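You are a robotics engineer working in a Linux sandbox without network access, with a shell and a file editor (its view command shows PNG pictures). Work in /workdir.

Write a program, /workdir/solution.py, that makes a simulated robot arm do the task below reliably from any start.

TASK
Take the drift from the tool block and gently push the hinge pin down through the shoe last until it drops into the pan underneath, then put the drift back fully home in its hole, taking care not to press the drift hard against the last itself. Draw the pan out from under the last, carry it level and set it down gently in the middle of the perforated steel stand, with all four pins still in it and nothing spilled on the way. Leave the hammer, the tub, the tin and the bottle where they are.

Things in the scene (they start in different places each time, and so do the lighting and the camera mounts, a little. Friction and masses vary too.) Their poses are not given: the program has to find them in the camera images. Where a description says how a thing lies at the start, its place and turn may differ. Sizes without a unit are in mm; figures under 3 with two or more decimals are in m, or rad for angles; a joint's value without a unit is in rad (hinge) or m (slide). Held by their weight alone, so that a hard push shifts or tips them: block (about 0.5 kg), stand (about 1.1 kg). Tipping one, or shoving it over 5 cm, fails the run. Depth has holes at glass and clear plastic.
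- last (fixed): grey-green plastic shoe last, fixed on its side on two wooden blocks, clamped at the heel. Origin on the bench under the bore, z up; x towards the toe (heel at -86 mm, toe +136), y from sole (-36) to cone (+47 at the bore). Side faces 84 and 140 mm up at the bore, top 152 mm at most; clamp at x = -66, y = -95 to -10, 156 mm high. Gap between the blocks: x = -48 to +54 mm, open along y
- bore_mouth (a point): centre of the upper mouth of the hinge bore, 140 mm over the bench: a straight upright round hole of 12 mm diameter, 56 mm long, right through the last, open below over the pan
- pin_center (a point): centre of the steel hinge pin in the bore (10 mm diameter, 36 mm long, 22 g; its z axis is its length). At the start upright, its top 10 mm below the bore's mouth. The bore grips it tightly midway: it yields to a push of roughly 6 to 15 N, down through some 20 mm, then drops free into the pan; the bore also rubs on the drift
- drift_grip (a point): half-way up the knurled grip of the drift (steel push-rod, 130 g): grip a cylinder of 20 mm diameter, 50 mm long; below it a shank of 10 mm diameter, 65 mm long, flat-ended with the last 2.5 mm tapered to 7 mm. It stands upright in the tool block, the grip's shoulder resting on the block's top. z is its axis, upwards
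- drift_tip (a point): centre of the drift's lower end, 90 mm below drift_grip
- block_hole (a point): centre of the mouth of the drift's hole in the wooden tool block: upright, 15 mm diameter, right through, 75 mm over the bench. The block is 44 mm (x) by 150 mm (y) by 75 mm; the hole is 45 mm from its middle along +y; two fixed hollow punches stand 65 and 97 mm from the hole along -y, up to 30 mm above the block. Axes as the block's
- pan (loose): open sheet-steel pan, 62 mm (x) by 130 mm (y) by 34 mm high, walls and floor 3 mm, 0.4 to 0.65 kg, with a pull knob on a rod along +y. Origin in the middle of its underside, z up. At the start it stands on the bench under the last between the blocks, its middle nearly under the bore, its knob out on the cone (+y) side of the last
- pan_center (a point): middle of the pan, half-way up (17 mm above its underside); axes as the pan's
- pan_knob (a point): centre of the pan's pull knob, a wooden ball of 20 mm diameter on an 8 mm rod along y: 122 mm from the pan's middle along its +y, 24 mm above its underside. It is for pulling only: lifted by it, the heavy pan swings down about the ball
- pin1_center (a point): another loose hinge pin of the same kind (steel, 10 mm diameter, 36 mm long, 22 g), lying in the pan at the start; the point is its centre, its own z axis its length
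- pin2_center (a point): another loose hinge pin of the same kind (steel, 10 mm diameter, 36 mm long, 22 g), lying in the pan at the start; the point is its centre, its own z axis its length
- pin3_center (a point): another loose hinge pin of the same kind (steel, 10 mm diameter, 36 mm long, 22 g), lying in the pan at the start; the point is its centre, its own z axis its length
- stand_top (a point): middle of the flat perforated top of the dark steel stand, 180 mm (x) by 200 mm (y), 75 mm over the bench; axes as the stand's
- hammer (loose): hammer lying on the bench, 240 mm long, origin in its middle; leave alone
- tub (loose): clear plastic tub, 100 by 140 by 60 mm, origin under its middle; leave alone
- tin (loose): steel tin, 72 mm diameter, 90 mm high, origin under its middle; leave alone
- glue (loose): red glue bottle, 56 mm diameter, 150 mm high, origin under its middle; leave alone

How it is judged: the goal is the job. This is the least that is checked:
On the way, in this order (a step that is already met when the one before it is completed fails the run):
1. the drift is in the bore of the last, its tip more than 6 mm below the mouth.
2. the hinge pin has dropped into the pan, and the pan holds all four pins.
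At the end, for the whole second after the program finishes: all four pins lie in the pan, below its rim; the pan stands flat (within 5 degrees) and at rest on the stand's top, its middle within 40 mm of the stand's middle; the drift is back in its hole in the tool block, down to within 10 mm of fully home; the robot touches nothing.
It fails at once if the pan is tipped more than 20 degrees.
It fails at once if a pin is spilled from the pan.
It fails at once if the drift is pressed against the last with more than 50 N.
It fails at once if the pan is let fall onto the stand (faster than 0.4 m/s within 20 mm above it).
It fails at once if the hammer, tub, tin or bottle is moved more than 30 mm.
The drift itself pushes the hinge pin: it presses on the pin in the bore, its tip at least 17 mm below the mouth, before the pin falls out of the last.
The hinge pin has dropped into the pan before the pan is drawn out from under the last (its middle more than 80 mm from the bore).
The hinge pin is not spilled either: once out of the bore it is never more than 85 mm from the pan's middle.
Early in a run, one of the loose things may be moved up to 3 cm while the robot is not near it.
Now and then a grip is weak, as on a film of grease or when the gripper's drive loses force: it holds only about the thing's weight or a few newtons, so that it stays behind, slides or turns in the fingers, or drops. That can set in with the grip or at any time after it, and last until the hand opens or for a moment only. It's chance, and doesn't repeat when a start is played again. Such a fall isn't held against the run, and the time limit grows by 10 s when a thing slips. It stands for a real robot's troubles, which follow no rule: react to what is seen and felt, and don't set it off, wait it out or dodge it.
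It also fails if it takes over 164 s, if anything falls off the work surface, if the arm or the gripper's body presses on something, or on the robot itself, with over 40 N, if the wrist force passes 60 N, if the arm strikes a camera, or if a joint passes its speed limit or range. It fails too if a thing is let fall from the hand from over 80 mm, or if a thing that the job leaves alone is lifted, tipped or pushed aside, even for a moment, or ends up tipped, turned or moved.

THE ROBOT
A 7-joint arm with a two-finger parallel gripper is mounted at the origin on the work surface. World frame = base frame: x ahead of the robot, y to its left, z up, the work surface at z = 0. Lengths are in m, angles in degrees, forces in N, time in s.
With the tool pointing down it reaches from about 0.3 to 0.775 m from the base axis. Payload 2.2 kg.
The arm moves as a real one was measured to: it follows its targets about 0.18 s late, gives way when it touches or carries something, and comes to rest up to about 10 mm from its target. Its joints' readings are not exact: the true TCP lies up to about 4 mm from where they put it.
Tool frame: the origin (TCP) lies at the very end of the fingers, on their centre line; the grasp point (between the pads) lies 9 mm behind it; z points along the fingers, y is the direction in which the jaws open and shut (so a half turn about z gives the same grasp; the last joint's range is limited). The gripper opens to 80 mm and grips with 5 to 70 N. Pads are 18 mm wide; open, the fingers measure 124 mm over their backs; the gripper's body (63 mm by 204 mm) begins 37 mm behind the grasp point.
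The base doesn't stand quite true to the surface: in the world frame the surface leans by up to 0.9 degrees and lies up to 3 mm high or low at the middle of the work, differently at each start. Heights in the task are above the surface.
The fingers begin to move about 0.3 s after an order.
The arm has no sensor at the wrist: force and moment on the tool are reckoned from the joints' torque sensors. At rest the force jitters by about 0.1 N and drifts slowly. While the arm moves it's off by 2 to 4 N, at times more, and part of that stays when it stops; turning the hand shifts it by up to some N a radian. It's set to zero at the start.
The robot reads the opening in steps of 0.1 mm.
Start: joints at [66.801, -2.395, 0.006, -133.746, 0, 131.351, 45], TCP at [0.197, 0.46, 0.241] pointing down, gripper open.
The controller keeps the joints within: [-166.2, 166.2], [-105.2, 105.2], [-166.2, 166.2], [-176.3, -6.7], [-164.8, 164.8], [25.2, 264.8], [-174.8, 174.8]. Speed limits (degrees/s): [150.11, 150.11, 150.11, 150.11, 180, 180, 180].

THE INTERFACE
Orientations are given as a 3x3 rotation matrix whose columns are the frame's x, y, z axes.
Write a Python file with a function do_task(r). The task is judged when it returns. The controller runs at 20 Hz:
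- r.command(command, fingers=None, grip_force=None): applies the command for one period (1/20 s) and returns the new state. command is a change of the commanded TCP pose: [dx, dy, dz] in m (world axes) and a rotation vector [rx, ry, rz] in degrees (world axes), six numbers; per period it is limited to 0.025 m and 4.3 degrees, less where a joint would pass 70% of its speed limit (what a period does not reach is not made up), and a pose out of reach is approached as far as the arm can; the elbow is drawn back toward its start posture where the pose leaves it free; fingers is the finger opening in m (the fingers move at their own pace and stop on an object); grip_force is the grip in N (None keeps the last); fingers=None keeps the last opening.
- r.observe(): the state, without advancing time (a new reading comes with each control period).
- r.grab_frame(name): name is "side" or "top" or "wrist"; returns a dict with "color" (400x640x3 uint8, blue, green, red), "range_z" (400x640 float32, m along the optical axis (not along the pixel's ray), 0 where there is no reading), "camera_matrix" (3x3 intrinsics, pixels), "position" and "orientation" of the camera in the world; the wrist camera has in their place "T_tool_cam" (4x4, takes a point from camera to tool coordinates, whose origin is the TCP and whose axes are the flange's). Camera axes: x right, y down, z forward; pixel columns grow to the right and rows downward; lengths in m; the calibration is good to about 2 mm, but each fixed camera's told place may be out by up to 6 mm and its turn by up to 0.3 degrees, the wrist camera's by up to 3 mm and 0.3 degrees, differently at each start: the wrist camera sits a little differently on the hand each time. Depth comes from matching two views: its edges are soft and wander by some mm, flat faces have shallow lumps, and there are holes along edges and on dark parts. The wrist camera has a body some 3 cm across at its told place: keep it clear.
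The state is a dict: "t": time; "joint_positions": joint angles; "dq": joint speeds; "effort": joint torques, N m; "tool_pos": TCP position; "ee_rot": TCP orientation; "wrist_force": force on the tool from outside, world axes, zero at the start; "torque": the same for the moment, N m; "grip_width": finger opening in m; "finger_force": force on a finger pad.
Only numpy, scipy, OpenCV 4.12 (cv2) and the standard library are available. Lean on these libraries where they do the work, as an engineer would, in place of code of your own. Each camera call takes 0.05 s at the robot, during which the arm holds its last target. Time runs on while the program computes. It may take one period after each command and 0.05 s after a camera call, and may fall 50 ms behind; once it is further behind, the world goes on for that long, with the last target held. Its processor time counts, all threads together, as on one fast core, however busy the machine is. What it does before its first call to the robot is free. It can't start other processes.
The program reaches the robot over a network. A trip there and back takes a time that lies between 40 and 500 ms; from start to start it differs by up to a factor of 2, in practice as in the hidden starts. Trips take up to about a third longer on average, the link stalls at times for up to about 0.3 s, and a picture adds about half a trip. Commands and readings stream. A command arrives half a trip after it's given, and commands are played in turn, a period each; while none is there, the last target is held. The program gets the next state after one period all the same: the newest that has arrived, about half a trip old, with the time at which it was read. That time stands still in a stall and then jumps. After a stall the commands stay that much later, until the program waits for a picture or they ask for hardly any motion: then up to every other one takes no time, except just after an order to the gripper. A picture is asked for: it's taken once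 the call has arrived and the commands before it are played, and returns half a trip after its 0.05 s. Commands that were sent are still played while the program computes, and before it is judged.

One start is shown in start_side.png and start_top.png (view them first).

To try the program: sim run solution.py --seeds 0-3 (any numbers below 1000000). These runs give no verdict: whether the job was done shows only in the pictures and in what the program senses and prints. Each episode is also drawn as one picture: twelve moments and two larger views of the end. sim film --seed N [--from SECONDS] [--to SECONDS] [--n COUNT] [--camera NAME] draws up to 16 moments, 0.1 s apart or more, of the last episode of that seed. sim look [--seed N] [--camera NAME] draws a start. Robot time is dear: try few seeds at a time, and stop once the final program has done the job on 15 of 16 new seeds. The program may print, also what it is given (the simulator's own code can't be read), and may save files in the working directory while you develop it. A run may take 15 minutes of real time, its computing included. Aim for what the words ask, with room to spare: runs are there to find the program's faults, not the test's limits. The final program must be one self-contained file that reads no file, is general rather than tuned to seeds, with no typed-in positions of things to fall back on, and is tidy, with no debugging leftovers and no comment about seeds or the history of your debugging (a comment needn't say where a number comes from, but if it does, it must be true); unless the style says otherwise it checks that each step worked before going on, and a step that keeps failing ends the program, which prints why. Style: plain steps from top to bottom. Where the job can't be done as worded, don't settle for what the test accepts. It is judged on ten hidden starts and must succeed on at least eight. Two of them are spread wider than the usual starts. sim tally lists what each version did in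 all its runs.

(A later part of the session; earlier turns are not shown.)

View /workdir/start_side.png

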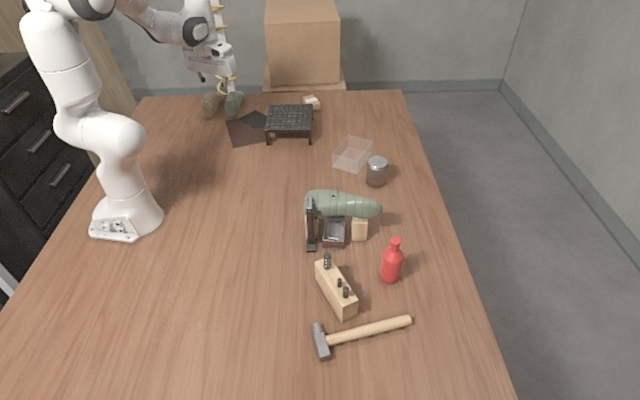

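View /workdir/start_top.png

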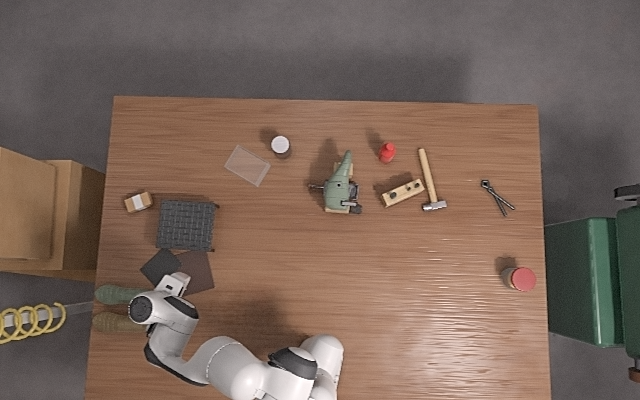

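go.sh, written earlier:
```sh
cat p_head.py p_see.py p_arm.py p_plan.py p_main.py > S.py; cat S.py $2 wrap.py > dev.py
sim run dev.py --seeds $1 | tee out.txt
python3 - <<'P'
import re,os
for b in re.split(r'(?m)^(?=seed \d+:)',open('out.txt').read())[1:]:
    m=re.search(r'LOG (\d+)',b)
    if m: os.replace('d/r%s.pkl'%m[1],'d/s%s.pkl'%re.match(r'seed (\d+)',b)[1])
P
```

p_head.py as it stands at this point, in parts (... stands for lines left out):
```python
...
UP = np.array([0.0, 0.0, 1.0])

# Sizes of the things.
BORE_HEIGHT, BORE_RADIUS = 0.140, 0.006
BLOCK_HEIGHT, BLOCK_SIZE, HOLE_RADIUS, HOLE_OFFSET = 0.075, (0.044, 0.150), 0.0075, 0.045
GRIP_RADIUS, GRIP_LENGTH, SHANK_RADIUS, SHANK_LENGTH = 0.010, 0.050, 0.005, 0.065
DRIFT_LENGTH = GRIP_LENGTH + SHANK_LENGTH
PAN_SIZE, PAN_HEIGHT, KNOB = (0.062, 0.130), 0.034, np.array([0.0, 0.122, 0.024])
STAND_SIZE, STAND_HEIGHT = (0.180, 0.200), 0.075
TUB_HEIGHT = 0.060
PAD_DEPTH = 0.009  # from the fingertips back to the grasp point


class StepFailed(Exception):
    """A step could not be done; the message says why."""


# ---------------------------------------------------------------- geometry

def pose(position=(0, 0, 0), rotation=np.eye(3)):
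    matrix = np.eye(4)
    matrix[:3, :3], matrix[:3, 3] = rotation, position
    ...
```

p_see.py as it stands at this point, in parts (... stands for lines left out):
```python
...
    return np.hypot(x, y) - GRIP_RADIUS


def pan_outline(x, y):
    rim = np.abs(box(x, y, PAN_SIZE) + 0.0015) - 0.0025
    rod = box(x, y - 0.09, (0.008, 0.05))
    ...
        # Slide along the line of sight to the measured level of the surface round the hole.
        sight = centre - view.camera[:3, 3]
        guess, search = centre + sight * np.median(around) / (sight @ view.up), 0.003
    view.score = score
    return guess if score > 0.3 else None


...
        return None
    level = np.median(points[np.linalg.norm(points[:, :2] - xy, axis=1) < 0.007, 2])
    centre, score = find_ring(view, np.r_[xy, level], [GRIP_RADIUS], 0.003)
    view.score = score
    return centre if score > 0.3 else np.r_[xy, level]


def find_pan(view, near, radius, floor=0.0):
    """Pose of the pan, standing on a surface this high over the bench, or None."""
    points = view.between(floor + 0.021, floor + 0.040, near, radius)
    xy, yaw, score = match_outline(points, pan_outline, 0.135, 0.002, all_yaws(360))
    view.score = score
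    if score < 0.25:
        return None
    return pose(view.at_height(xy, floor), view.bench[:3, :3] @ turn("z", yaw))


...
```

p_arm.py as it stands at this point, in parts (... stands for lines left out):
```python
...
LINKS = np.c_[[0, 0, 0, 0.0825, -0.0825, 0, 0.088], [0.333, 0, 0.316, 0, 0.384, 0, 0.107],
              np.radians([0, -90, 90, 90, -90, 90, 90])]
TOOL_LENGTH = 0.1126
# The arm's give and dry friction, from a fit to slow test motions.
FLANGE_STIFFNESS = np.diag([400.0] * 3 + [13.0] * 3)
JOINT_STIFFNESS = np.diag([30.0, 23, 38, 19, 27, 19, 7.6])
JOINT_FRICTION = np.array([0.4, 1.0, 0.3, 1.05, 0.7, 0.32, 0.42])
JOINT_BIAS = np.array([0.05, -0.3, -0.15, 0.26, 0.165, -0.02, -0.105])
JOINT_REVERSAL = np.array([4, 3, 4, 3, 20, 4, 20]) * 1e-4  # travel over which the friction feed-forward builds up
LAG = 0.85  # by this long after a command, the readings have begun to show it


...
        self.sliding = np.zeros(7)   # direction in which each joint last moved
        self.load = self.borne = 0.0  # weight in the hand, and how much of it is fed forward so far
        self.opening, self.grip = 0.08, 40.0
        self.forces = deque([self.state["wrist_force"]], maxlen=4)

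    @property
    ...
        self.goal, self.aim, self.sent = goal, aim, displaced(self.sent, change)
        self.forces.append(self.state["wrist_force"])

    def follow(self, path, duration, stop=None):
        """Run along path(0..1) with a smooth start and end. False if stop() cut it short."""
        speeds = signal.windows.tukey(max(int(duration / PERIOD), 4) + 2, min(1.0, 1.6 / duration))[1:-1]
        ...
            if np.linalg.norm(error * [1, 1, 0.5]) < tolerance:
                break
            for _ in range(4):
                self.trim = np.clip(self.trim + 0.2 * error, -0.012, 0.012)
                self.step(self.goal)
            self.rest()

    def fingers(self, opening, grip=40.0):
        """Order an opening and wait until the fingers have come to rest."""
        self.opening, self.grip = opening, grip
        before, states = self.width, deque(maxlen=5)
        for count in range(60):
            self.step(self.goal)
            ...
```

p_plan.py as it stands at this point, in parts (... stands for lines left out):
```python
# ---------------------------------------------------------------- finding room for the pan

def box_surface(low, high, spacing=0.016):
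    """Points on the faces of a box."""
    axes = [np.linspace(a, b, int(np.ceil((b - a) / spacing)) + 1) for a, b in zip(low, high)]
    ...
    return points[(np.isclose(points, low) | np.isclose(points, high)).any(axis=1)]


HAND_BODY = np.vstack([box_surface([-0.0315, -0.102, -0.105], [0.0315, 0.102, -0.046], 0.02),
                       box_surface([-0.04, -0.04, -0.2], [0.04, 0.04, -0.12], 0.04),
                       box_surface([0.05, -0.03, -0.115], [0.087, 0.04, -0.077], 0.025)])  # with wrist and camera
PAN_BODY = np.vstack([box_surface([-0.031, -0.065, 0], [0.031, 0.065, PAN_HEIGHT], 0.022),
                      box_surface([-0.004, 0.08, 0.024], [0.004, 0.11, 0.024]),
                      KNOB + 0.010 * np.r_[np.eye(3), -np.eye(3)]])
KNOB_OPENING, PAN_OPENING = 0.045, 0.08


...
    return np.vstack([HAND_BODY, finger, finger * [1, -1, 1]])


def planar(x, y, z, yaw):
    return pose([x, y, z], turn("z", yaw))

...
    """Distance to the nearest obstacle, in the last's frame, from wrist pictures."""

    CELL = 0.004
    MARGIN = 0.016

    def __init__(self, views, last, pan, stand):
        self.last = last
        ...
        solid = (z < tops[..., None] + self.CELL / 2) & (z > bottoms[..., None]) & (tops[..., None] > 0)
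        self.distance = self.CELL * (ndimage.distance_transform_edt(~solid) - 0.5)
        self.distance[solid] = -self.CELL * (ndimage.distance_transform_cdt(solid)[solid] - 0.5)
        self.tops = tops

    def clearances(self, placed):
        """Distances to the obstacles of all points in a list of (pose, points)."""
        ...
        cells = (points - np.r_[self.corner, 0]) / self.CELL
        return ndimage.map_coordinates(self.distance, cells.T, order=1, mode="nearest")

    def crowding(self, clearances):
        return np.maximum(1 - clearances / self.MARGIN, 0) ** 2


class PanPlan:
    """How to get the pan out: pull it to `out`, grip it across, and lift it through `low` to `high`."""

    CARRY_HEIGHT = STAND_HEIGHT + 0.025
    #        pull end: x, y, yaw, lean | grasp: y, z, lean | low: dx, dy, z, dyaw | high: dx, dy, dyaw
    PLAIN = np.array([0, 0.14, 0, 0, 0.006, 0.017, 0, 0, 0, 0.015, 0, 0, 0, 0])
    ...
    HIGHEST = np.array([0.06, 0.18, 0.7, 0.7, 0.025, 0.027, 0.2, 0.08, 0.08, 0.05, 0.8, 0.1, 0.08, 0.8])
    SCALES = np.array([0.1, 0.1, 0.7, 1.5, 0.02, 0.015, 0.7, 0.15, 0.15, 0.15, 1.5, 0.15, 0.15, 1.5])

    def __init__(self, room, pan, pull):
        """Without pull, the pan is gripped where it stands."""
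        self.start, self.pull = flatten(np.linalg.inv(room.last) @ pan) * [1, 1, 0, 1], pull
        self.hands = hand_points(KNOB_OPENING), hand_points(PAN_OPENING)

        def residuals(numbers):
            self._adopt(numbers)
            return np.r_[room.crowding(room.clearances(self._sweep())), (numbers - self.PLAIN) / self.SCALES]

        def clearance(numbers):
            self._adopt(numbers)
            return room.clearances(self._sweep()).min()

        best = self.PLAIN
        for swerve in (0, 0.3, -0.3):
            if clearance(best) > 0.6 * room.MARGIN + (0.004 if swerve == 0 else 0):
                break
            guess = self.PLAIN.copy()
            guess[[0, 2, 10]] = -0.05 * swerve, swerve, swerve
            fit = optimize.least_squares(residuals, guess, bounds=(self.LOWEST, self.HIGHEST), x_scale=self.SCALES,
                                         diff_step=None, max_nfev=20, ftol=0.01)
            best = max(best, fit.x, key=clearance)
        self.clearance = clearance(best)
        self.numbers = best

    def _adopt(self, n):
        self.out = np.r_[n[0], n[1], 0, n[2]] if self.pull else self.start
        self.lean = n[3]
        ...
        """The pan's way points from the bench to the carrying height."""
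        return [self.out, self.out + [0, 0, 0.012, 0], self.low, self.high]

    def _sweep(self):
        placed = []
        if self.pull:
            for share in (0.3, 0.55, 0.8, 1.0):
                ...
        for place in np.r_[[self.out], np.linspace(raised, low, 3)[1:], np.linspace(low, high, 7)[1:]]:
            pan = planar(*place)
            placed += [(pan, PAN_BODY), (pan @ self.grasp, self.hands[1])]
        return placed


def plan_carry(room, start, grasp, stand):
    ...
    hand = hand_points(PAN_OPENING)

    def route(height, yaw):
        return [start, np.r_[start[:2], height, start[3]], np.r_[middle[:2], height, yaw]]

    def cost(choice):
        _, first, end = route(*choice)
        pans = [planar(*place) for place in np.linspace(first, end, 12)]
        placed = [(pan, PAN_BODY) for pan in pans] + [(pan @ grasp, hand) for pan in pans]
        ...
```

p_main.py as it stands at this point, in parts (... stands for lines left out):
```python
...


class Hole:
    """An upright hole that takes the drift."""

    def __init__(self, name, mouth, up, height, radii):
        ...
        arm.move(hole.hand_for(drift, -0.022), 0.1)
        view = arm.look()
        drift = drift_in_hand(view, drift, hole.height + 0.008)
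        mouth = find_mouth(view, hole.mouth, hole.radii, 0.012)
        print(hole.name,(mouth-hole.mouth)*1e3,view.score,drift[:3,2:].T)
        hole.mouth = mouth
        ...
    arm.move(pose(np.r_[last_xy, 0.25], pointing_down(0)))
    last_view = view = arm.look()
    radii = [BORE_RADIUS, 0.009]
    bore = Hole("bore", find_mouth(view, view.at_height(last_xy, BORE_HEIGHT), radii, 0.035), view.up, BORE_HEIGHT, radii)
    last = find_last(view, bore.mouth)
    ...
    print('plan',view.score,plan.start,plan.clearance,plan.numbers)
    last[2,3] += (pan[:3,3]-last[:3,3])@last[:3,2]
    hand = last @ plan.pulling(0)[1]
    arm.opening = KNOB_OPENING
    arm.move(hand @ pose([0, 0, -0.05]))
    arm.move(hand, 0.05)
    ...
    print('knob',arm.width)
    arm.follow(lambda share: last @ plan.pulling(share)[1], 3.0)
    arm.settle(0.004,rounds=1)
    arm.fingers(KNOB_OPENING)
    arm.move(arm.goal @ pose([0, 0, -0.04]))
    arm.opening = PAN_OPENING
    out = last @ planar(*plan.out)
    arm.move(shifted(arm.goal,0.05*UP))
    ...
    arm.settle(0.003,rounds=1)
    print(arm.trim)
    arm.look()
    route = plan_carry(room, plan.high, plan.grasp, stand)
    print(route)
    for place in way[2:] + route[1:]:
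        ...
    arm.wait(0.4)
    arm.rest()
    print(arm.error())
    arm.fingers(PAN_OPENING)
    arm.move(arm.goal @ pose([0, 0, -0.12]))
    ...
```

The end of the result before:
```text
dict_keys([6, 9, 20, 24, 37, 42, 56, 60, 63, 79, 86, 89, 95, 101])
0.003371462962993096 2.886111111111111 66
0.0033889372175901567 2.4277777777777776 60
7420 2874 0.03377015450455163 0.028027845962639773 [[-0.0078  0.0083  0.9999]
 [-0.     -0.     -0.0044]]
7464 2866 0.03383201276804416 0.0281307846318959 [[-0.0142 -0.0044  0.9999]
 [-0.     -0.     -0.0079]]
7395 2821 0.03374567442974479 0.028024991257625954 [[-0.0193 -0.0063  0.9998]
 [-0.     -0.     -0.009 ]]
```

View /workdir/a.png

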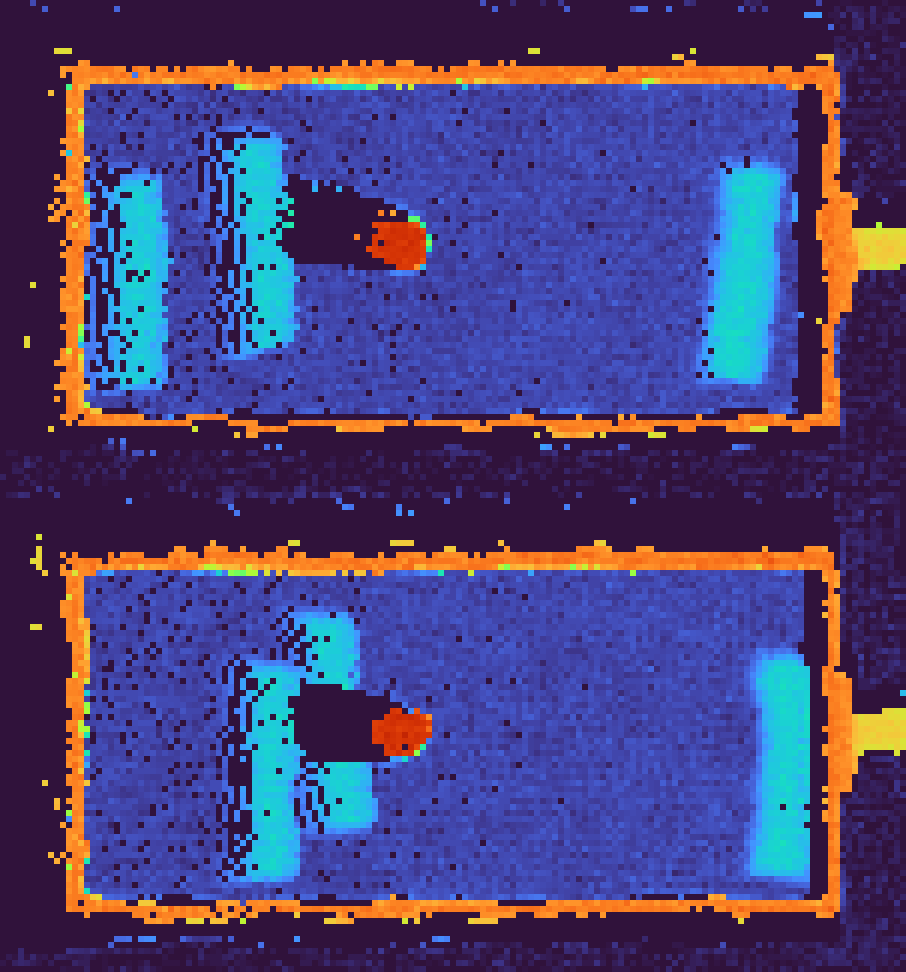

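```bash
cd /workdir; python3 - <<'E'
h=open('p_head.py').read()
h=h.replace('''class StepFailed(Exception):
    """A step could not be done; the message says why."""
''','''class StepFailed(Exception):
    """The job cannot go on; the message says why."""


class Setback(Exception):
    """A slip, a drop or a bump, after which the step is begun again."""
''')
h=h.replace("TUB_HEIGHT = 0.060\n","PIN_SHADOW = 0.010 * 0.036  # area that a lying pin covers\nTUB_HEIGHT = 0.060\n")
open('p_head.py','w').write(h)

s=open('p_see.py').read()
s=s.replace("    view.score = score\n","")
s=s.replace('''def pan_outline''','''def lying_drift_outline(x, y):
    return np.minimum(box(x, y, (GRIP_LENGTH, 2 * GRIP_RADIUS)),
                      box(x - DRIFT_LENGTH / 2, y, (SHANK_LENGTH, 2 * SHANK_RADIUS)))


def pan_outline''')
s=s.replace('''def find_pan(view, near, radius, floor=0.0):
    """Pose of the pan, standing on a surface this high over the bench, or None."""
    points = view.between(floor + 0.021, floor + 0.040, near, radius)
    xy, yaw, score = match_outline(points, pan_outline, 0.135, 0.002, all_yaws(360))
    if score < 0.25:
        return None
    return pose(view.at_height(xy, floor), view.bench[:3, :3] @ turn("z", yaw))
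''','''def find_lying_drift(view):
    """Pose of the middle of the grip of the drift lying on the bench, x towards its tip, or None."""
    points = view.between(0.010, 0.032, view.hand[:3, 3], 0.4)
    xy, _, _ = match_outline(points, lying_drift_outline, 0.09, 0.003, all_yaws(360, 10))
    xy, yaw, score = match_outline(view.between(0.010, 0.032, xy, 0.12), lying_drift_outline, 0.09, 0.0015,
                                   all_yaws(360))
    if score < 0.65:
        return None
    return pose(view.at_height(xy, GRIP_RADIUS), view.bench[:3, :3] @ turn("z", yaw))


def find_pan(view, near, floor):
    """Pose of the pan, standing on a surface this high over the bench, or None."""
    points = view.between(floor + 0.021, floor + 0.040, near, 0.2)
    xy, yaw, score = match_outline(points, pan_outline, 0.135, 0.002, all_yaws(360, 8))
    if score < 0.3:
        return None
    return pose(view.at_height(xy, floor), view.bench[:3, :3] @ turn("z", yaw))


def pan_has_slipped(view, held):
    """Whether the pan's rim or its rod has left the place in the hand where it was gripped."""
    x, y, z = unapply(view.hand @ held, view.points).T
    rim = z[(np.abs(np.abs(x) - 0.0295) < 0.006) & (np.abs(y - 0.04) < 0.012) & (np.abs(z - PAN_HEIGHT) < 0.02)]
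    rod = z[(np.abs(x) < 0.008) & (np.abs(y - 0.08) < 0.008) & (np.abs(z - KNOB[2]) < 0.02)]
    if min(len(rim), len(rod)) < 50:
        return True
    return abs(np.percentile(rim, 90) - PAN_HEIGHT) > 0.004 or abs(np.percentile(rod, 80) - 0.028) > 0.006


def pan_contents(view, pan):
    """Points of the pins in the pan, in the pan's frame."""
    points = unapply(pan, view.points)
    return points[(box(points[:, 0], points[:, 1], PAN_SIZE) < -0.0055) & (np.abs(points[:, 2] - 0.03) < 0.022)]
''')
open('p_see.py','w').write(s)

a=open('p_arm.py').read()
a=a.replace("[0.4, 1.0, 0.3, 1.05, 0.7, 0.32, 0.42]","[0.15, 1.0, 0.1, 1.05, 0.7, 0.32, 0.42]")
a=a.replace("# The arm's give and dry friction, from a fit to slow test motions.","# The arm's give and dry friction, from a fit to slow test motions. Joints 1 and 3 get only part of\n# their friction: they are often sliding already, as the elbow is drawn back.")
i=a.index("    def follow(");j=a.index("    def wait(")
a=a[:i]+'''    def follow(self, path, duration, force_limit=18.0):
        """Run along path(0..1) with a smooth start and end, watching the grip and the force."""
        speeds = signal.windows.tukey(max(int(duration / PERIOD), 4) + 2, min(1.0, 1.6 / duration))[1:-1]
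        for share in np.cumsum(speeds) / speeds.sum():
            self.step(path(share))
            if self.opening == 0 and self.width < self.gripped_width - 0.006:
                raise Setback(f"the {self.holding} slipped out of the fingers")
            if np.linalg.norm(self.force + self.load * UP) > force_limit:
                force = np.linalg.norm(self.force)
                self.give_way()
                raise Setback(f"the hand met {force:.0f} N")

    def give_way(self):
        """Take the command back to where the hand is."""
        start, change = self.goal, difference(self.goal, self.hand)
        for share in np.linspace(0, 1, 7)[1:]:
            self.step(displaced(start, share * change))

    def move(self, goal, speed=0.25, force_limit=18.0):
        """Go straight to the goal at no more than this mean speed."""
        start, change = self.goal, difference(self.goal, goal)
        distance, angle = np.linalg.norm(change[:3]), np.linalg.norm(change[3:])
        if distance < 0.0002 and angle < 0.001:
            return
        if distance > 0.15:
            self.trim = np.zeros(3)
        duration = max(distance / speed, np.sqrt(distance / 0.2), angle / 0.7, 0.25)
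        self.follow(lambda share: displaced(start, share * change), duration, force_limit)

    def rise_to(self, height):
        """Go straight up to this height, unless the hand is higher already. A blocked hand may push off."""
        self.move(shifted(self.goal, max(height - self.goal[2, 3], 0) * UP), force_limit=30)

    def reach(self, grasp, opening, tolerance):
        """Come down on a grasp from above, the last stretch along the fingers."""
        self.opening = opening
        near = grasp @ pose([0, 0, -0.04])
        self.move(shifted(near, max(OVER_ALL - near[2, 3], 0) * UP))
        self.move(near)
        self.move(grasp, 0.05)
        self.settle(tolerance)

'''+a[j:]
a=a.replace('''    def fingers(self, opening, grip=40.0):
        """Order an opening and wait until the fingers have come to rest."""
        self.opening, self.grip = opening, grip
''','''    def grasp(self, name, width, grip):
        """Close the fingers on a thing of known width."""
        self.grip = grip
        self._fingers(0)
        if abs(self.width - width) > 0.004:
            raise Setback(f"the fingers closed to {1000 * self.width:.0f} mm on the {name}")
        self.holding, self.gripped_width = name, self.width

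    def release(self, opening):
        self.load = 0.0
        self._fingers(opening)

    def _fingers(self, opening):
        """Order an opening and wait until the fingers have come to rest."""
        self.opening = opening
''')
a=a.replace("        self.forces = deque([self","        self.holding, self.gripped_width = None, 0.0\n        self.forces = deque([self")
a=a.replace("LAG = 0.85","OVER_ALL = 0.18  # what travels this high clears everything on the bench\nLAG = 0.85")
a=a.replace("0.2 * error","0.18 * error")
open('p_arm.py','w').write(a)

p=open('p_plan.py').read()
p=p.replace("finding room for the pan","finding room")
i=p.index("HAND_BODY =");j=p.index("PAN_BODY =")
p=p[:i]+'''# The gripper's body, the wrist and the camera as boxes in the tool frame.
HAND_BOXES = np.array([[[-0.0315, -0.102, -0.105], [0.0315, 0.102, -0.046]],
                       [[-0.04, -0.04, -0.2], [0.04, 0.04, -0.12]],
                       [[0.05, -0.03, -0.115], [0.087, 0.04, -0.077]]])
HAND_BODY = np.vstack([box_surface(*corners, spacing) for corners, spacing in zip(HAND_BOXES, (0.02, 0.04, 0.025))])
'''+p[j:]
p=p.replace("KNOB_OPENING, PAN_OPENING = 0.045, 0.08","NARROW, WIDE = 0.045, 0.08  # finger openings").replace("KNOB_OPENING","NARROW").replace("PAN_OPENING","WIDE")
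p=p.replace("def box_surface(low, high, spacing=0.016)","def box_surface(low, high, spacing)").replace("[0.004, 0.11, 0.024])","[0.004, 0.11, 0.024], 0.016)")
p=p.replace('''def planar(''','''def roomiest(grasps, obstacles):
    """The first of the grasps at which the hand's body is well clear of the obstacle points, or else the best."""
    def clearance(grasp):
        points = unapply(grasp, obstacles)
        gaps = [np.linalg.norm(np.maximum(np.maximum(low - points, points - high), 0), axis=1)
                for low, high in HAND_BOXES]
        return np.min(gaps, initial=0.025)

    best = max(grasps, key=clearance)
    if clearance(best) < 0.002:
        raise StepFailed("there is no room for the hand at the drift")
    return best


def planar(''')
p=p.replace("        self.tops = tops\n","")
i=p.index("    def __init__(self, room, pan, pull)");j=p.index("    def _adopt")
p=p[:i]+'''    def __init__(self, room, pan, pull):
        """Without pull, the pan is gripped where it stands."""
        self.room, self.pull = room, pull
        self.start = flatten(np.linalg.inv(room.last) @ pan) * [1, 1, 0, 1]
        self.frame = pan @ np.linalg.inv(planar(*self.start))  # the last's frame, tied to this sighting of the pan
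        self.hands = hand_points(NARROW), hand_points(WIDE)
        best = self.PLAIN
        for swerve in (0, 0.3, -0.3):
            if self._clearances(best).min() > 0.01:
                break
            guess = self.PLAIN.copy()
            guess[[0, 2, 10]] = -0.05 * swerve, swerve, swerve
            fit = optimize.least_squares(self._residuals, guess, bounds=(self.LOWEST, self.HIGHEST),
                                         x_scale=self.SCALES, max_nfev=20, ftol=0.01)
            best = max(best, fit.x, key=lambda numbers: self._clearances(numbers).min())
        self.clearance = self._clearances(best).min()
        self._adopt(best)

    def _residuals(self, numbers):
        crowding = np.maximum(1 - self._clearances(numbers) / self.MARGIN, 0) ** 2
        return np.r_[crowding, (numbers - self.PLAIN) / self.SCALES]

'''+p[j:]
p=p.replace('''

    def crowding(self, clearances):
        return np.maximum(1 - clearances / self.MARGIN, 0) ** 2
''','\n').replace("    MARGIN = 0.016\n","").replace("    CARRY_HEIGHT = STAND","    MARGIN = 0.016\n    CARRY_HEIGHT = STAND")
p=p.replace('''    def _sweep(self):
        placed = []''','''    def _clearances(self, numbers):
        self._adopt(numbers)
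        placed = []''').replace("        return placed\n","        return self.room.clearances(placed)\n")
open('p_plan.py','w').write(p)
E
cat > p_main.py <<'E'
# ---------------------------------------------------------------- handling the drift

HANGING_DRIFT = pose([0, 0, SHANK_LENGTH + GRIP_LENGTH / 2 - PAD_DEPTH], turn("x", np.pi))
DRIFT_WEIGHT = 1.3
PIN_FREE_DEPTH = 0.038  # with the drift's tip this deep, the pin is well past where the bore grips it


class Hole:
    """An upright hole that takes the drift."""

    def __init__(self, name, mouth, up, height, radii):
        self.name, self.mouth, self.up, self.height, self.radii = name, mouth, up, height, radii


class Drift:
    """The drift and the moves made with it. `held` is its pose in the hand, as last seen."""

    def __init__(self, arm):
        self.arm, self.held, self.yaw = arm, HANGING_DRIFT, 0.0

    def depth(self, hole, hand):
        return (hole.mouth - apply(hand, self.held[:3, 3])) @ hole.up

    def move_to(self, hole, depth, speed=0.25, force_limit=18.0):
        """Bring the drift onto the hole's axis, its tip this far below the mouth."""
        rotation = pointing_down(self.yaw, hole.up)
        rotation = swing(rotation @ self.held[:3, 2], hole.up) @ rotation
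        self.arm.move(pose(hole.mouth - depth * hole.up - rotation @ self.held[:3, 3], rotation), speed, force_limit)

    def measure(self, view, floor):
        """Update the pose in the hand; returns how far the drift has slid along the fingers."""
        seen = drift_in_hand(view, self.held, floor)
        if seen is None:
            raise Setback("the drift is not where it should be in the fingers")
        slide = np.linalg.norm(seen[:3, 3]) - np.linalg.norm(self.held[:3, 3])
        self.held = seen
        return abs(slide)

    def take(self, hole, top, obstacles):
        """Grip the drift that stands in the hole."""
        middle = top + GRIP_LENGTH / 2 * unit(hole.mouth - top)
        obstacles = obstacles[np.linalg.norm(obstacles[:, :2] - top[:2], axis=1) > 0.03]
        grasp = roomiest([pose(middle - PAD_DEPTH * hole.up, pointing_down(yaw, hole.up))
                          for yaw in sorted(np.radians(np.arange(-90, 91, 15)), key=abs)], obstacles)
        self.held, self.yaw = HANGING_DRIFT, yaw_of(grasp)
        self.arm.reach(grasp, NARROW, 0.002)
        self.arm.grasp("drift", 2 * GRIP_RADIUS, 70)
        self.arm.load = DRIFT_WEIGHT

    def take_from_bench(self, lying, obstacles):
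        """Grip the lying drift lightly near its upper end, so that it swings upright as it is lifted."""
        obstacles = obstacles[np.linalg.norm(obstacles[:, :2] - lying[:2, 3], axis=1) < 0.2]
        grasps = [lying @ pose([-0.014, 0, 0.002], turn("y", lean) @ pointing_down(yaw)) @ pose([0, 0, PAD_DEPTH])
                  for lean in (0, -0.35, 0.35) for yaw in (0, np.pi)]
        grasps = [grasp for grasp in grasps if abs(yaw_of(grasp)) <= np.radians(105)]
        grasp = roomiest(grasps, obstacles)
        self.yaw = yaw_of(grasp)
        self.arm.reach(grasp, NARROW, 0.002)
        self.arm.grasp("drift", 2 * GRIP_RADIUS, 5)
        self.arm.load = DRIFT_WEIGHT
        upright = pointing_down(self.yaw)
        self.arm.move(pose(grasp[:3, 3] + 0.12 * UP + 0.05 * lying[:3, 0], upright), 0.06)
        self.arm.wait(1.0)
        self.arm.grip = 70
        self.arm.rise_to(OVER_ALL + DRIFT_LENGTH)
        view = self.arm.look()
        for tilt in (0, 0.25, -0.25, 0.5, -0.5):
            guess = pose([0, 0, -PAD_DEPTH], turn("y", tilt)) @ pose([0, 0, 0.014 + PAD_DEPTH]) @ HANGING_DRIFT
            self.held = drift_in_hand(view, guess, 0.16)
            if self.held is not None:
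                return
        raise Setback("the drift did not swing upright")

    def draw_from(self, hole):
        """Lift the drift out of the hole and clear of everything; if it slides on the way, let it back in."""
        arm = self.arm
        arm.move(shifted(arm.goal, max(self.depth(hole, arm.goal) - 0.02, 0) * hole.up), 0.05, force_limit=30)
        if self.measure(arm.look(), hole.height + 0.008) > 0.006:
            self.leave_in(hole)
            raise Setback(f"the drift slid in the fingers on its way out of the {hole.name}")
        self.move_to(hole, -0.015, 0.06, force_limit=30)
        arm.rise_to(OVER_ALL + np.linalg.norm(self.held[:3, 3]))

    def enter(self, hole):
        """Carry the drift over the hole, aim by eye, and lower its tip into the mouth."""
        arm = self.arm
        self.move_to(hole, hole.height - OVER_ALL)
        for _ in range(4):
            self.move_to(hole, -0.025, 0.12)
            view = arm.look()
            self.measure(view, hole.height + 0.008)
            mouth = find_mouth(view, hole.mouth, hole.radii, 0.012)
            if mouth is not None:
                hole.mouth = mouth
            self.move_to(hole, -0.005, 0.03)
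            arm.settle(0.0011, self.held[:3, 3], rounds=3)
            self.move_to(hole, 0.011, 0.02)
            arm.rest()
            if self.depth(hole, arm.hand) > 0.006 and self._is_in(hole):
                return
            print(f"The drift missed the {hole.name}; aiming again.")
        raise StepFailed(f"the drift does not go into the {hole.name}")

    def _is_in(self, hole):
        """A weak grip lets the hand go down while the drift stays on the rim, so look as well."""
        self.measure(self.arm.look(pause=0), hole.height + 0.008)
        return self.depth(hole, self.arm.hand) > 0.005

    def push_pin(self, bore):
        """Push down, a little further each time, until the tip is seen to be past the tight part of the bore."""
        arm = self.arm
        before = self.held
        target = PIN_FREE_DEPTH + 0.014
        for _ in range(6):
            self.move_to(bore, target, 0.014, force_limit=35)
            self.measure(arm.look(pause=0.5), bore.height + 0.008)
            depth = self.depth(bore, arm.hand)
            if depth > PIN_FREE_DEPTH:
                return np.linalg.norm(before[:3, 3]) - np.linalg.norm(self.held[:3, 3])
            target = max(self.depth(bore, arm.goal) + 0.008, PIN_FREE_DEPTH + 0.014)
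        raise StepFailed("the hinge pin does not yield")

    def leave_in(self, hole):
        """Lower the drift until its shoulder rests on the mouth, and let go."""
        self.move_to(hole, SHANK_LENGTH + 0.001, 0.04, force_limit=25)
        self.arm.rest()
        if self.depth(hole, self.arm.hand) < SHANK_LENGTH / 3:
            raise StepFailed(f"the drift sticks in the {hole.name}")
        self.arm.release(NARROW)


def look_down(arm, xy, height, yaw=0.0):
    arm.rise_to(OVER_ALL)
    arm.move(pose(np.r_[xy[:2], height], pointing_down(yaw)))
    return arm.look()


def drift_standing_in(view, hole):
    """Centre of the drift's top if it stands in the hole, at any depth, or None."""
    points = view.between(hole.height + GRIP_LENGTH - 0.006, hole.height + DRIFT_LENGTH + 0.006, hole.mouth, 0.03)
    if len(points) < 100:
        return None
    top = hole.height + np.percentile(points[:, 2], 80) - hole.mouth[2]
    return find_drift_top(view, hole.mouth, top, 0.04)


def tall_things(views):
    return np.vstack([view.between(0.11, 0.17)[::3] for view in views])


def recover_drift(arm, drift, home, bore, obstacles):
    """Find the drift after a setback and grip it again. Returns the hole it is in."""
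    lost_at = arm.hand[:3, 3]
    for hole in sorted((home, bore), key=lambda hole: np.linalg.norm((hole.mouth - lost_at)[:2])):
        arm.rise_to(hole.height + DRIFT_LENGTH + 0.02)
        view = look_down(arm, hole.mouth, 0.29)
        top = drift_standing_in(view, hole)
        if top is not None:
            drift.take(hole, top, obstacles)
            return hole
        lying = find_lying_drift(view)
        if lying is not None:
            break
    for offset in ([0.1, 0, 0], [-0.08, 0, 0]):
        if lying is None:
            lying = find_lying_drift(look_down(arm, lost_at + offset, 0.29))
    if lying is not None:
        view = look_down(arm, lying[:3, 3] - [0.03, 0, 0], 0.22)
        lying = find_lying_drift(view)
    if lying is None:
        raise StepFailed("the drift was dropped and is nowhere to be seen")
    drift.take_from_bench(lying, np.vstack([view.between(0.035, 0.17)[::3], obstacles]))
    drift.enter(home)
    return home


def push_pin_and_return_drift(arm, home, bore, top, obstacles):
    drift = Drift(arm)
    pushed = False
    for attempt in range(5):
        try:
            if attempt == 0:
                drift.take(home, top, obstacles)
                hole = home
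            else:
                hole = recover_drift(arm, drift, home, bore, obstacles)
            if not pushed:
                if hole is home:
                    drift.draw_from(home)
                    drift.enter(bore)
                slide = drift.push_pin(bore)
                hole, pushed = bore, True
                print("The hinge pin is pushed out.")
                if slide > 0.006:
                    drift.leave_in(bore)
                    raise Setback("the drift slid in the fingers while pushing")
            if hole is bore:
                drift.draw_from(bore)
                drift.enter(home)
            drift.leave_in(home)
            arm.rise_to(0.2)
            top = drift_standing_in(arm.look(), home)
            if top is None or (top - home.mouth) @ home.up > GRIP_LENGTH + 0.004:
                raise Setback("the drift is not fully home")
            print("The drift is back home.")
            return
        except Setback as setback:
            print(f"Setback: {setback}.")
            if arm.opening == 0:
                arm.release(NARROW)
    raise StepFailed("the drift keeps slipping")


# ---------------------------------------------------------------- handling the pan

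PAN_WEIGHT = 6.0


def look_at_pan(arm, expected):
    """Pose of the pan near the expected one, on the bench or on the stand, and the picture."""
    arm.opening = WIDE
    yaw = yaw_of(expected)
    view = look_down(arm, apply(expected, [0, -0.01, 0]), max(expected[2, 3] + 0.14, OVER_ALL), yaw + np.pi / 2)
    for floor in sorted((0.0, STAND_HEIGHT), key=lambda floor: abs(floor - expected[2, 3])):
        pan = find_pan(view, expected[:3, 3], floor)
        if pan is not None:
            return pan, view
    raise StepFailed("the pan is not to be seen standing flat")


def pull_pan(arm, plan):
    """Draw the pan out by its knob."""
    def hand_at(share):
        return plan.frame @ plan.pulling(share)[1]

    arm.reach(hand_at(0), NARROW, 0.002)
    arm.grasp("knob", 0.019, 40)
    arm.follow(hand_at, 1.0 + np.linalg.norm((plan.out - plan.start)[:2]) / 0.06)
    arm.settle(0.005, rounds=1)
    arm.release(NARROW)
    arm.move(arm.goal @ pose([0, 0, -0.04]))


def carry_pan(arm, pan, grasp, way, goal):
    """Grip the pan across its middle, take it level along the way, and set it down at the goal."""
    arm.reach(pan @ grasp, WIDE, 0.002)
    arm.grasp("pan", PAN_SIZE[0], 70)
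    held = np.linalg.inv(arm.hand) @ pan
    arm.load = PAN_WEIGHT
    for count, place in enumerate(way):
        arm.move(place @ grasp, 0.1 if count else 0.03)
        if count == 0:
            arm.settle(0.002, rounds=1)
        if count in (0, len(way) - 2) and pan_has_slipped(arm.look(pause=0.3 * bool(count)), held):
            for back in way[:count][::-1]:
                arm.move(back @ grasp, 0.1)
            set_down(arm, pan @ grasp)
            raise Setback("the pan slid in the fingers")
    set_down(arm, goal @ grasp)


def set_down(arm, hand):
    arm.move(shifted(hand, -0.002 * UP), 0.025)
    arm.load = 0.0
    arm.wait(0.4)
    arm.rest()
    arm.release(WIDE)
    arm.move(arm.goal @ pose([0, 0, -0.04]))


def move_pan_to_stand(arm, room, pan, stand):
    """Returns the pan's pose on the stand and the picture that shows it."""
    pulled = None
    for _ in range(6):
        goal = stand @ planar(0, 0, 0, yaw_of(pan) - yaw_of(stand))
        try:
            if unapply(stand, pan[:3, 3])[2] > -0.02:
                expected = goal
                carry_pan(arm, pan, pan_grasp([0, 0.006, 0.017], 0),
                          [shifted(pan, 0.015 * UP), shifted(goal, 0.015 * UP)], goal)
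            else:
                out = pulled is not None and unapply(room.last, pan[:3, 3])[1] > pulled[1] - 0.015
                plan = PanPlan(room, pan, pull=not out)
                if plan.clearance < 0:
                    raise StepFailed("there is no room to get the pan out")
                if not out:
                    pulled, expected = plan.out, plan.frame @ planar(*plan.out)
                    pull_pan(arm, plan)
                else:
                    way = plan.lifting()[1:] + plan_carry(room, plan.high, plan.grasp, stand)
                    way = [plan.frame @ planar(*place) for place in way]
                    expected = goal = stand @ planar(0, 0, 0, yaw_of(way[-1]) - yaw_of(stand))
                    carry_pan(arm, pan, plan.grasp, way, goal)
        except Setback as setback:
            print(f"Setback: {setback}.")
            under_hand = np.r_[arm.hand[:2, 3], 0]
            on_knob = arm.holding == "knob" and arm.opening == 0
            expected = pan if on_knob else planar(*under_hand, yaw_of(arm.hand) - np.pi / 2)
            if arm.opening == 0:
                arm.release(WIDE)
        pan, view = look_at_pan(arm, expected)
        offset = unapply(stand, pan[:3, 3])
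        if np.linalg.norm(offset) < 0.02:
            print(f"The pan is on the stand, {1000 * np.linalg.norm(offset[:2]):.0f} mm from its middle.")
            return pan, view
    raise StepFailed("the pan does not get to the stand")


def lay_pins_down(arm, pan, view):
    """The hinge pin may land on end, standing above the rim: tip it over with the closed fingertips."""
    for attempt in range(4):
        pins = pan_contents(view, pan)
        standing = pins[pins[:, 2] > PAN_HEIGHT - 0.003]
        if len(standing) < 25:
            cells = np.unique(np.round(pins[:, :2] / 0.0015), axis=0)
            print(f"The pins lie below the rim and cover the area of {len(cells) * 0.0015 ** 2 / PIN_SHADOW:.1f} pins.")
            return
        if attempt == 3:
            break
        x, y, _ = np.median(standing, axis=0)
        # Tip it along the pan, towards the longer stretch of bare floor.
        ahead = pins[pins[:, 2] < 0.016, 1] - y
        bare = {side: np.percentile(np.r_[side * ahead[side * ahead > 0.007], 0.062 - side * y], 3) for side in (1, -1)}
        sides = [side for side in bare if abs(y - 0.023 * side) < 0.048]
        side = max(sides, key=bare.get)
        start, end = (pan @ pose([np.clip(x, -0.008, 0.008), np.clip(y + side * along, -0.048, 0.048), 0.025],
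                                 pointing_down(np.pi / 2)) for along in (-0.023, 0.012))
        arm.opening = 0.001
        arm.move(start @ pose([0, 0, -0.025]), 0.08)
        arm.settle(0.003, rounds=2)
        arm.move(start, 0.04)
        arm.move(end, 0.03)
        arm.wait(0.3)
        arm.move(end @ pose([0, 0, -0.04]))
        pan, view = look_at_pan(arm, pan)
    raise StepFailed("a pin keeps standing on end in the pan")


# ---------------------------------------------------------------- the job

def do_job(r):
    arm = Arm(r)

    # 1. Find things roughly from overhead.
    overhead = View(r.grab_frame("top"))
    last_xy, block_xy, stand_xy = survey(overhead)

    # 2. Look closely at the bore and at the drift.
    last_view = look_down(arm, last_xy, 0.25)
    mouth = find_mouth(last_view, last_view.at_height(last_xy, BORE_HEIGHT), BORE_RINGS, 0.035)
    if mouth is None:
        raise StepFailed("the wrist camera does not find the bore")
    bore = Hole("bore", mouth, last_view.up, BORE_HEIGHT, BORE_RINGS)
    last = find_last(last_view, mouth)
    block_view = look_down(arm, block_xy, 0.22)
    top = find_drift_top(block_view, block_xy, BLOCK_HEIGHT + GRIP_LENGTH, 0.1)
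    if top is None:
        raise StepFailed("the wrist camera does not find the drift")
    home = Hole("block", top - GRIP_LENGTH * block_view.up, block_view.up, BLOCK_HEIGHT, [HOLE_RADIUS])

    # 3. Push the pin out and put the drift back.
    push_pin_and_return_drift(arm, home, bore, top, tall_things([overhead, last_view, block_view]))

    # 4. Look at the stand, the pan and what is round them.
    arm.opening = WIDE
    across = yaw_of(last) + np.pi / 2
    stand_view = look_down(arm, stand_xy, 0.27, across)
    stand = find_stand(stand_view, stand_xy)
    pan_view = look_down(arm, apply(last, [0, 0.17, 0]), 0.27, across)
    pan = find_pan(pan_view, last[:3, 3], 0.0)
    if pan is None:
        raise StepFailed("the wrist camera does not find the pan")
    room = Room([stand_view, pan_view, last_view], last, pan, stand)

    # 5. Draw the pan out, carry it to the stand and set it down.
    pan, view = move_pan_to_stand(arm, room, pan, stand)

    # 6. See that all the pins lie flat.
    lay_pins_down(arm, pan, view)


def do_task(r):
    try:
        do_job(r)
        print("Done.")
    except (StepFailed, Setback) as reason:
        print(f"Stopped: {reason}.")
E
sed -i 's/^BORE_HEIGHT, BORE_RADIUS = 0.140, 0.006/BORE_HEIGHT, BORE_RINGS = 0.140, (0.006, 0.009)  # radii of the bore and of the bright ring round it/; s/, HOLE_RADIUS, HOLE_OFFSET = 0.075, (0.044, 0.150), 0.0075, 0.045/, HOLE_RADIUS = 0.075, (0.044, 0.150), 0.0075/' p_head.py
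sed -i 's/        return \[start, np.r_\[start\[:2\], height, start\[3\]\]/        return [np.r_[start[:2], height, start[3]]/; s/        _, first, end = route/        first, end = route/' p_plan.py
cat >> wrap.py <<'E'
def _trace(obj,name,fmt):
    f=getattr(obj,name) if obj else globals()[name]
    def g(*a,**k):
        o=f(*a,**k); print('   .',name,*fmt(o,*a)); return o
    if obj: setattr(obj,name,g)
    else: globals()[name]=g
_mm=lambda v:np.round(np.asarray(v)*1e3,1)
_trace(Drift,'measure',lambda o,s,*a:(_mm(o),_mm(s.held[:3,3]),round(np.degrees(s.held[0,2]),1)))
_trace(Drift,'push_pin',lambda o,s,h:(_mm(s.depth(h,s.arm.hand)),))
_trace(Drift,'take',lambda o,s,*a:(round(np.degrees(s.yaw)),))
_trace(Arm,'settle',lambda o,s,t,p=(0,0,0):(_mm(s.error(p)),))
_trace(PanPlan,'__init__',lambda o,s,*a:(s.start,_mm(s.clearance),'out',s.out,round(s.lean,2),'low',s.low,'high',s.high,s.grasp[1:3,3],round(s.grasp[1,2],2)))
_trace(None,'find_mouth',lambda o,v,g,*a:(None if o is None else _mm(o-g),))
_trace(None,'plan_carry',lambda o,*a:(o[-1],))
E
bash go.sh 28,18,22,3
```

```text
seed 28: ran (74.33 s, 6.59 s of it while the program computed)
  peaks (forces smoothed over 0.04 s; joint_speed as a share of its limit): {'wrist_N': 7.1, 'joint_speed': 0.44}
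  printed:
    [5.6]    . find_mouth [ 8.7 -1.2  0.1]
    [12.8]    . settle [-1.4  1.1 -0.7]
    [14.0]    . take 0
    [15.9]    . measure 0.4 [-2.1 -1.7 80.5] 0.7
    [20.1]    . measure 0.3 [-2.3 -2.1 80.2] 0.8
    [20.1]    . find_mouth [0.4 0.6 0.5]
    [24.9]    . settle [ 0.2  1.5 -0.2]
    [27.2]    . measure 0.1 [-2.4 -1.9 80.1] 0.9
    [31.2]    . measure 0.1 [-5.1 -2.  80.1] 2.7
    [31.2]    . push_pin 46.4
    [31.2] The hinge pin is pushed out.
    [32.9]    . measure 1.0 [-5.7 -1.7 79.1] 3.0
    [37.1]    . measure 0.4 [-6.2 -1.8 79.4] 3.3
    [37.1]    . find_mouth [0.9 0.2 0.8]
    [41.9]    . settle [-0.1  0.2 -1.1]
    [44.2]    . measure 0.2 [-5.9 -1.7 79.7] 3.2
    [49.6] The drift is back home.
    [56.3]    . __init__ [ 0.0004  0.0132  0.     -0.021 ] 0.5 out [0.0035 0.0731 0.     0.2519] 0.59 low [-0.0564  0.1154  0.0421  1.0519] high [-0.0493  0.1283  0.1     1.1746] [0.0225 0.0154] -0.27
    [62.2]    . settle [-1.   0.7  0. ]
    [67.5]    . settle [-4.3 -1.9 -1.9]
    [72.0]    . __init__ [0.0031 0.0732 0.     0.1745] -0.8 out [0.0031 0.0732 0.     0.1745] 0.0 low [ 0.0118  0.0849  0.0267 -0.2984] high [ 0.0426  0.1647  0.1    -0.2953] [0.0097 0.0137] -0.38
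    [72.0] Stopped: there is no room to get the pan out.
    LOG 9201476947887
seed 18: ran (67.2 s, 6.66 s of it while the program computed)
  peaks (forces smoothed over 0.04 s; joint_speed as a share of its limit): {'wrist_N': 7.04, 'joint_speed': 0.46}
  printed:
    [6.1]    . find_mouth [ 2.8 -5.4 -0.4]
    [15.2]    . settle [ 0.  -0.1 -1.7]
    [16.6]    . take 0
    [18.8]    . measure 0.8 [-0.1  0.3 81.8] 0.4
    [23.3]    . measure 0.4 [-0.1  0.3 82.2] 0.4
    [23.3]    . find_mouth [ 0.5 -1.2  0.5]
    [27.5]    . settle [-0.   0.3 -0.7]
    [30.2]    . measure 0.6 [ 0.  -0.  82.8] 0.3
    [34.5]    . measure 0.6 [-1.3 -0.  82.1] 1.2
    [34.5]    . push_pin 44.1
    [34.5] The hinge pin is pushed out.
    [36.4]    . measure 0.6 [-1.7 -0.1 81.6] 1.4
    [41.1]    . measure 0.3 [-2.1  0.  81.8] 1.6
    [41.1]    . find_mouth [-0.3  0.8  0.9]
    [46.3]    . settle [-0.7 -0.9 -0.8]
    [49.0]    . measure 0.1 [-1.8 -0.1 81.9] 1.4
    [54.6] The drift is back home.
    [61.6]    . __init__ [0.0085 0.002  0.     0.063 ] -1.2 out [-0.0548  0.1165  0.      0.7   ] -0.01 low [-0.0553  0.1306  0.031   0.7347] high [-0.0553  0.1323  0.1     0.7382] [0.0097 0.0123] -0.24
    [61.6] Stopped: there is no room to get the pan out.
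    LOG 9201485850522
seed 22: ran (109.11 s, 6.69 s of it while the program computed)
  peaks (forces smoothed over 0.04 s; joint_speed as a share of its limit): {'wrist_N': 7.9, 'joint_speed': 0.39}
  printed:
    [6.2]    . find_mouth [11.3  0.9 -0.3]
    [14.4]    . settle [-0.7  0.2 -2.4]
    [15.9]    . take -75
    [18.1]    . measure 3.2 [-1.7  1.  84.2] -1.6
    [21.7]    . measure 0.6 [-1.9  1.3 83.6] -1.5
    [21.7]    . find_mouth [0.6 0.5 0.2]
    [24.7]    . settle [-0.5  0.8 -0.9]
    [27.4]    . measure 0.4 [-2.3  1.1 84. ] -1.2
    [31.7]    . measure 0.7 [-3.5  1.1 83.2] -0.5
    [31.7]    . push_pin 46.7
    [31.7] The hinge pin is pushed out.
    [33.5]    . measure 1.0 [-3.6  1.  84.2] -0.4
    [37.3]    . measure 0.4 [-3.8  1.2 83.7] -0.4
    [37.3]    . find_mouth [-1.8  2.2 -0.4]
    [40.1]    . settle [-0.4 -0.5 -1.3]
    [42.8]    . measure 0.1 [-3.6  1.1 83.8] -0.5
    [48.7] The drift is back home.
    [57.9]    . __init__ [0.0054 0.0159 0.     0.1256] 12.3 out [-0.0014  0.1331  0.     -0.0246] -0.01 low [-0.0012  0.1335  0.015  -0.023 ] high [-0.0012  0.1339  0.1    -0.0238] [0.006 0.008] 0.0
    [63.1]    . settle [-0.6 -0.2 -0.2]
    [68.4]    . settle [-0.7  2.  -1.3]
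    [73.2]    . __init__ [-0.0052  0.1321  0.     -0.0699] 10.2 out [-0.0052  0.1321  0.     -0.0699] 0.0 low [-0.0052  0.1321  0.015  -0.0699] high [-0.0052  0.1321  0.1    -0.0699] [0.006 0.008] -0.0
    [73.2]    . plan_carry [-0.1028  0.5301  0.145   0.    ]
    [77.0]    . settle [-0.6 -0.  -0. ]
    [80.1]    . settle [-0.3 -0.6 -1. ]
    [95.8] The pan is on the stand, 5 mm from its middle.
    [102.3]    . settle [-0.1  1.   0.6]
    [106.9] The pins lie below the rim and cover the area of 4.2 pins.
    [106.9] Done.
    LOG 9201477160984
seed 3: ran (106.77 s, 6.01 s of it while the program computed)
  peaks (forces smoothed over 0.04 s; joint_speed as a share of its limit): {'wrist_N': 7.32, 'joint_speed': 0.43}
  printed:
    [5.3]    . find_mouth [ 5.9  9.  -0.2]
    [13.2]    . settle [-0.1 -0.1 -1.1]
    [14.6]    . take 0
    [16.8]    . measure 38.4 [ 10.8   0.6 118.9] -4.3
    [16.9] Setback: the drift slipped out of the fingers.
    [25.8]    . settle [-0.3  0.6 -0.8]
    [27.0]    . take 0
    [29.0]    . measure 1.9 [ 1.3 -1.1 82.9] -0.5
    [32.9]    . measure 0.6 [ 0.9 -1.3 82.3] -0.2
    [32.9]    . find_mouth [1.4 0.7 1.9]
    [37.8]    . settle [-0.1  1.3 -0.2]
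    [40.1]    . measure 0.0 [ 0.6 -1.9 82.3] -0.1
    [44.3]    . measure 0.7 [-2.7 -1.8 81.6] 2.0
    [44.3]    . push_pin 42.5
    [44.3] The hinge pin is pushed out.
    [45.9]    . measure 0.5 [-3.5 -0.9 82.1] 2.5
    [49.8]    . measure 0.7 [-3.6 -0.8 81.4] 2.5
    [49.8]    . find_mouth [2.7 1.4 0.9]
    [54.4]    . settle [-0.6 -1.2 -1. ]
    [56.7]    . measure 0.1 [-3.8 -0.5 81.5] 2.7
    [62.3] The drift is back home.
    [68.6]    . __init__ [-0.0034  0.0022  0.     -0.0139] 1.8 out [0.0139 0.0874 0.     0.0194] 0.54 low [ 0.0398  0.1076  0.0339 -0.5517] high [ 0.0619  0.1315  0.1    -0.4647] [0.0066 0.0082] -0.08
    [73.3]    . settle [-0.9  0.3  0.1]
    [77.8]    . settle [ 0.2  4.2 -0.3]
    [82.3]    . __init__ [ 0.0068  0.0836  0.     -0.0418] 1.1 out [ 0.0068  0.0836  0.     -0.0418] 0.0 low [ 0.0428  0.1089  0.0383 -0.5144] high [ 0.058   0.1311  0.1    -0.4848] [-0.0014  0.0082] -0.18
    [82.3]    . plan_carry [ 0.0209  0.3374  0.145  -0.3491]
    [87.8]    . settle [ 0.4 -0.6 -0.6]
    [90.8]    . settle [-0.3 -0.4 -2.6]
    [104.3] The pan is on the stand, 4 mm from its middle.
    [104.3] The pins lie below the rim and cover the area of 3.9 pins.
    [104.3] Done.
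    LOG 9201504552892
seed 3 drawn, picture: /workdir/pics/film_41_3.png
seed 18 drawn, picture: /workdir/pics/film_41_18.png
seed 22 drawn, picture: /workdir/pics/film_41_22.png
seed 28 drawn, picture: /workdir/pics/film_41_28.png
4 run
```

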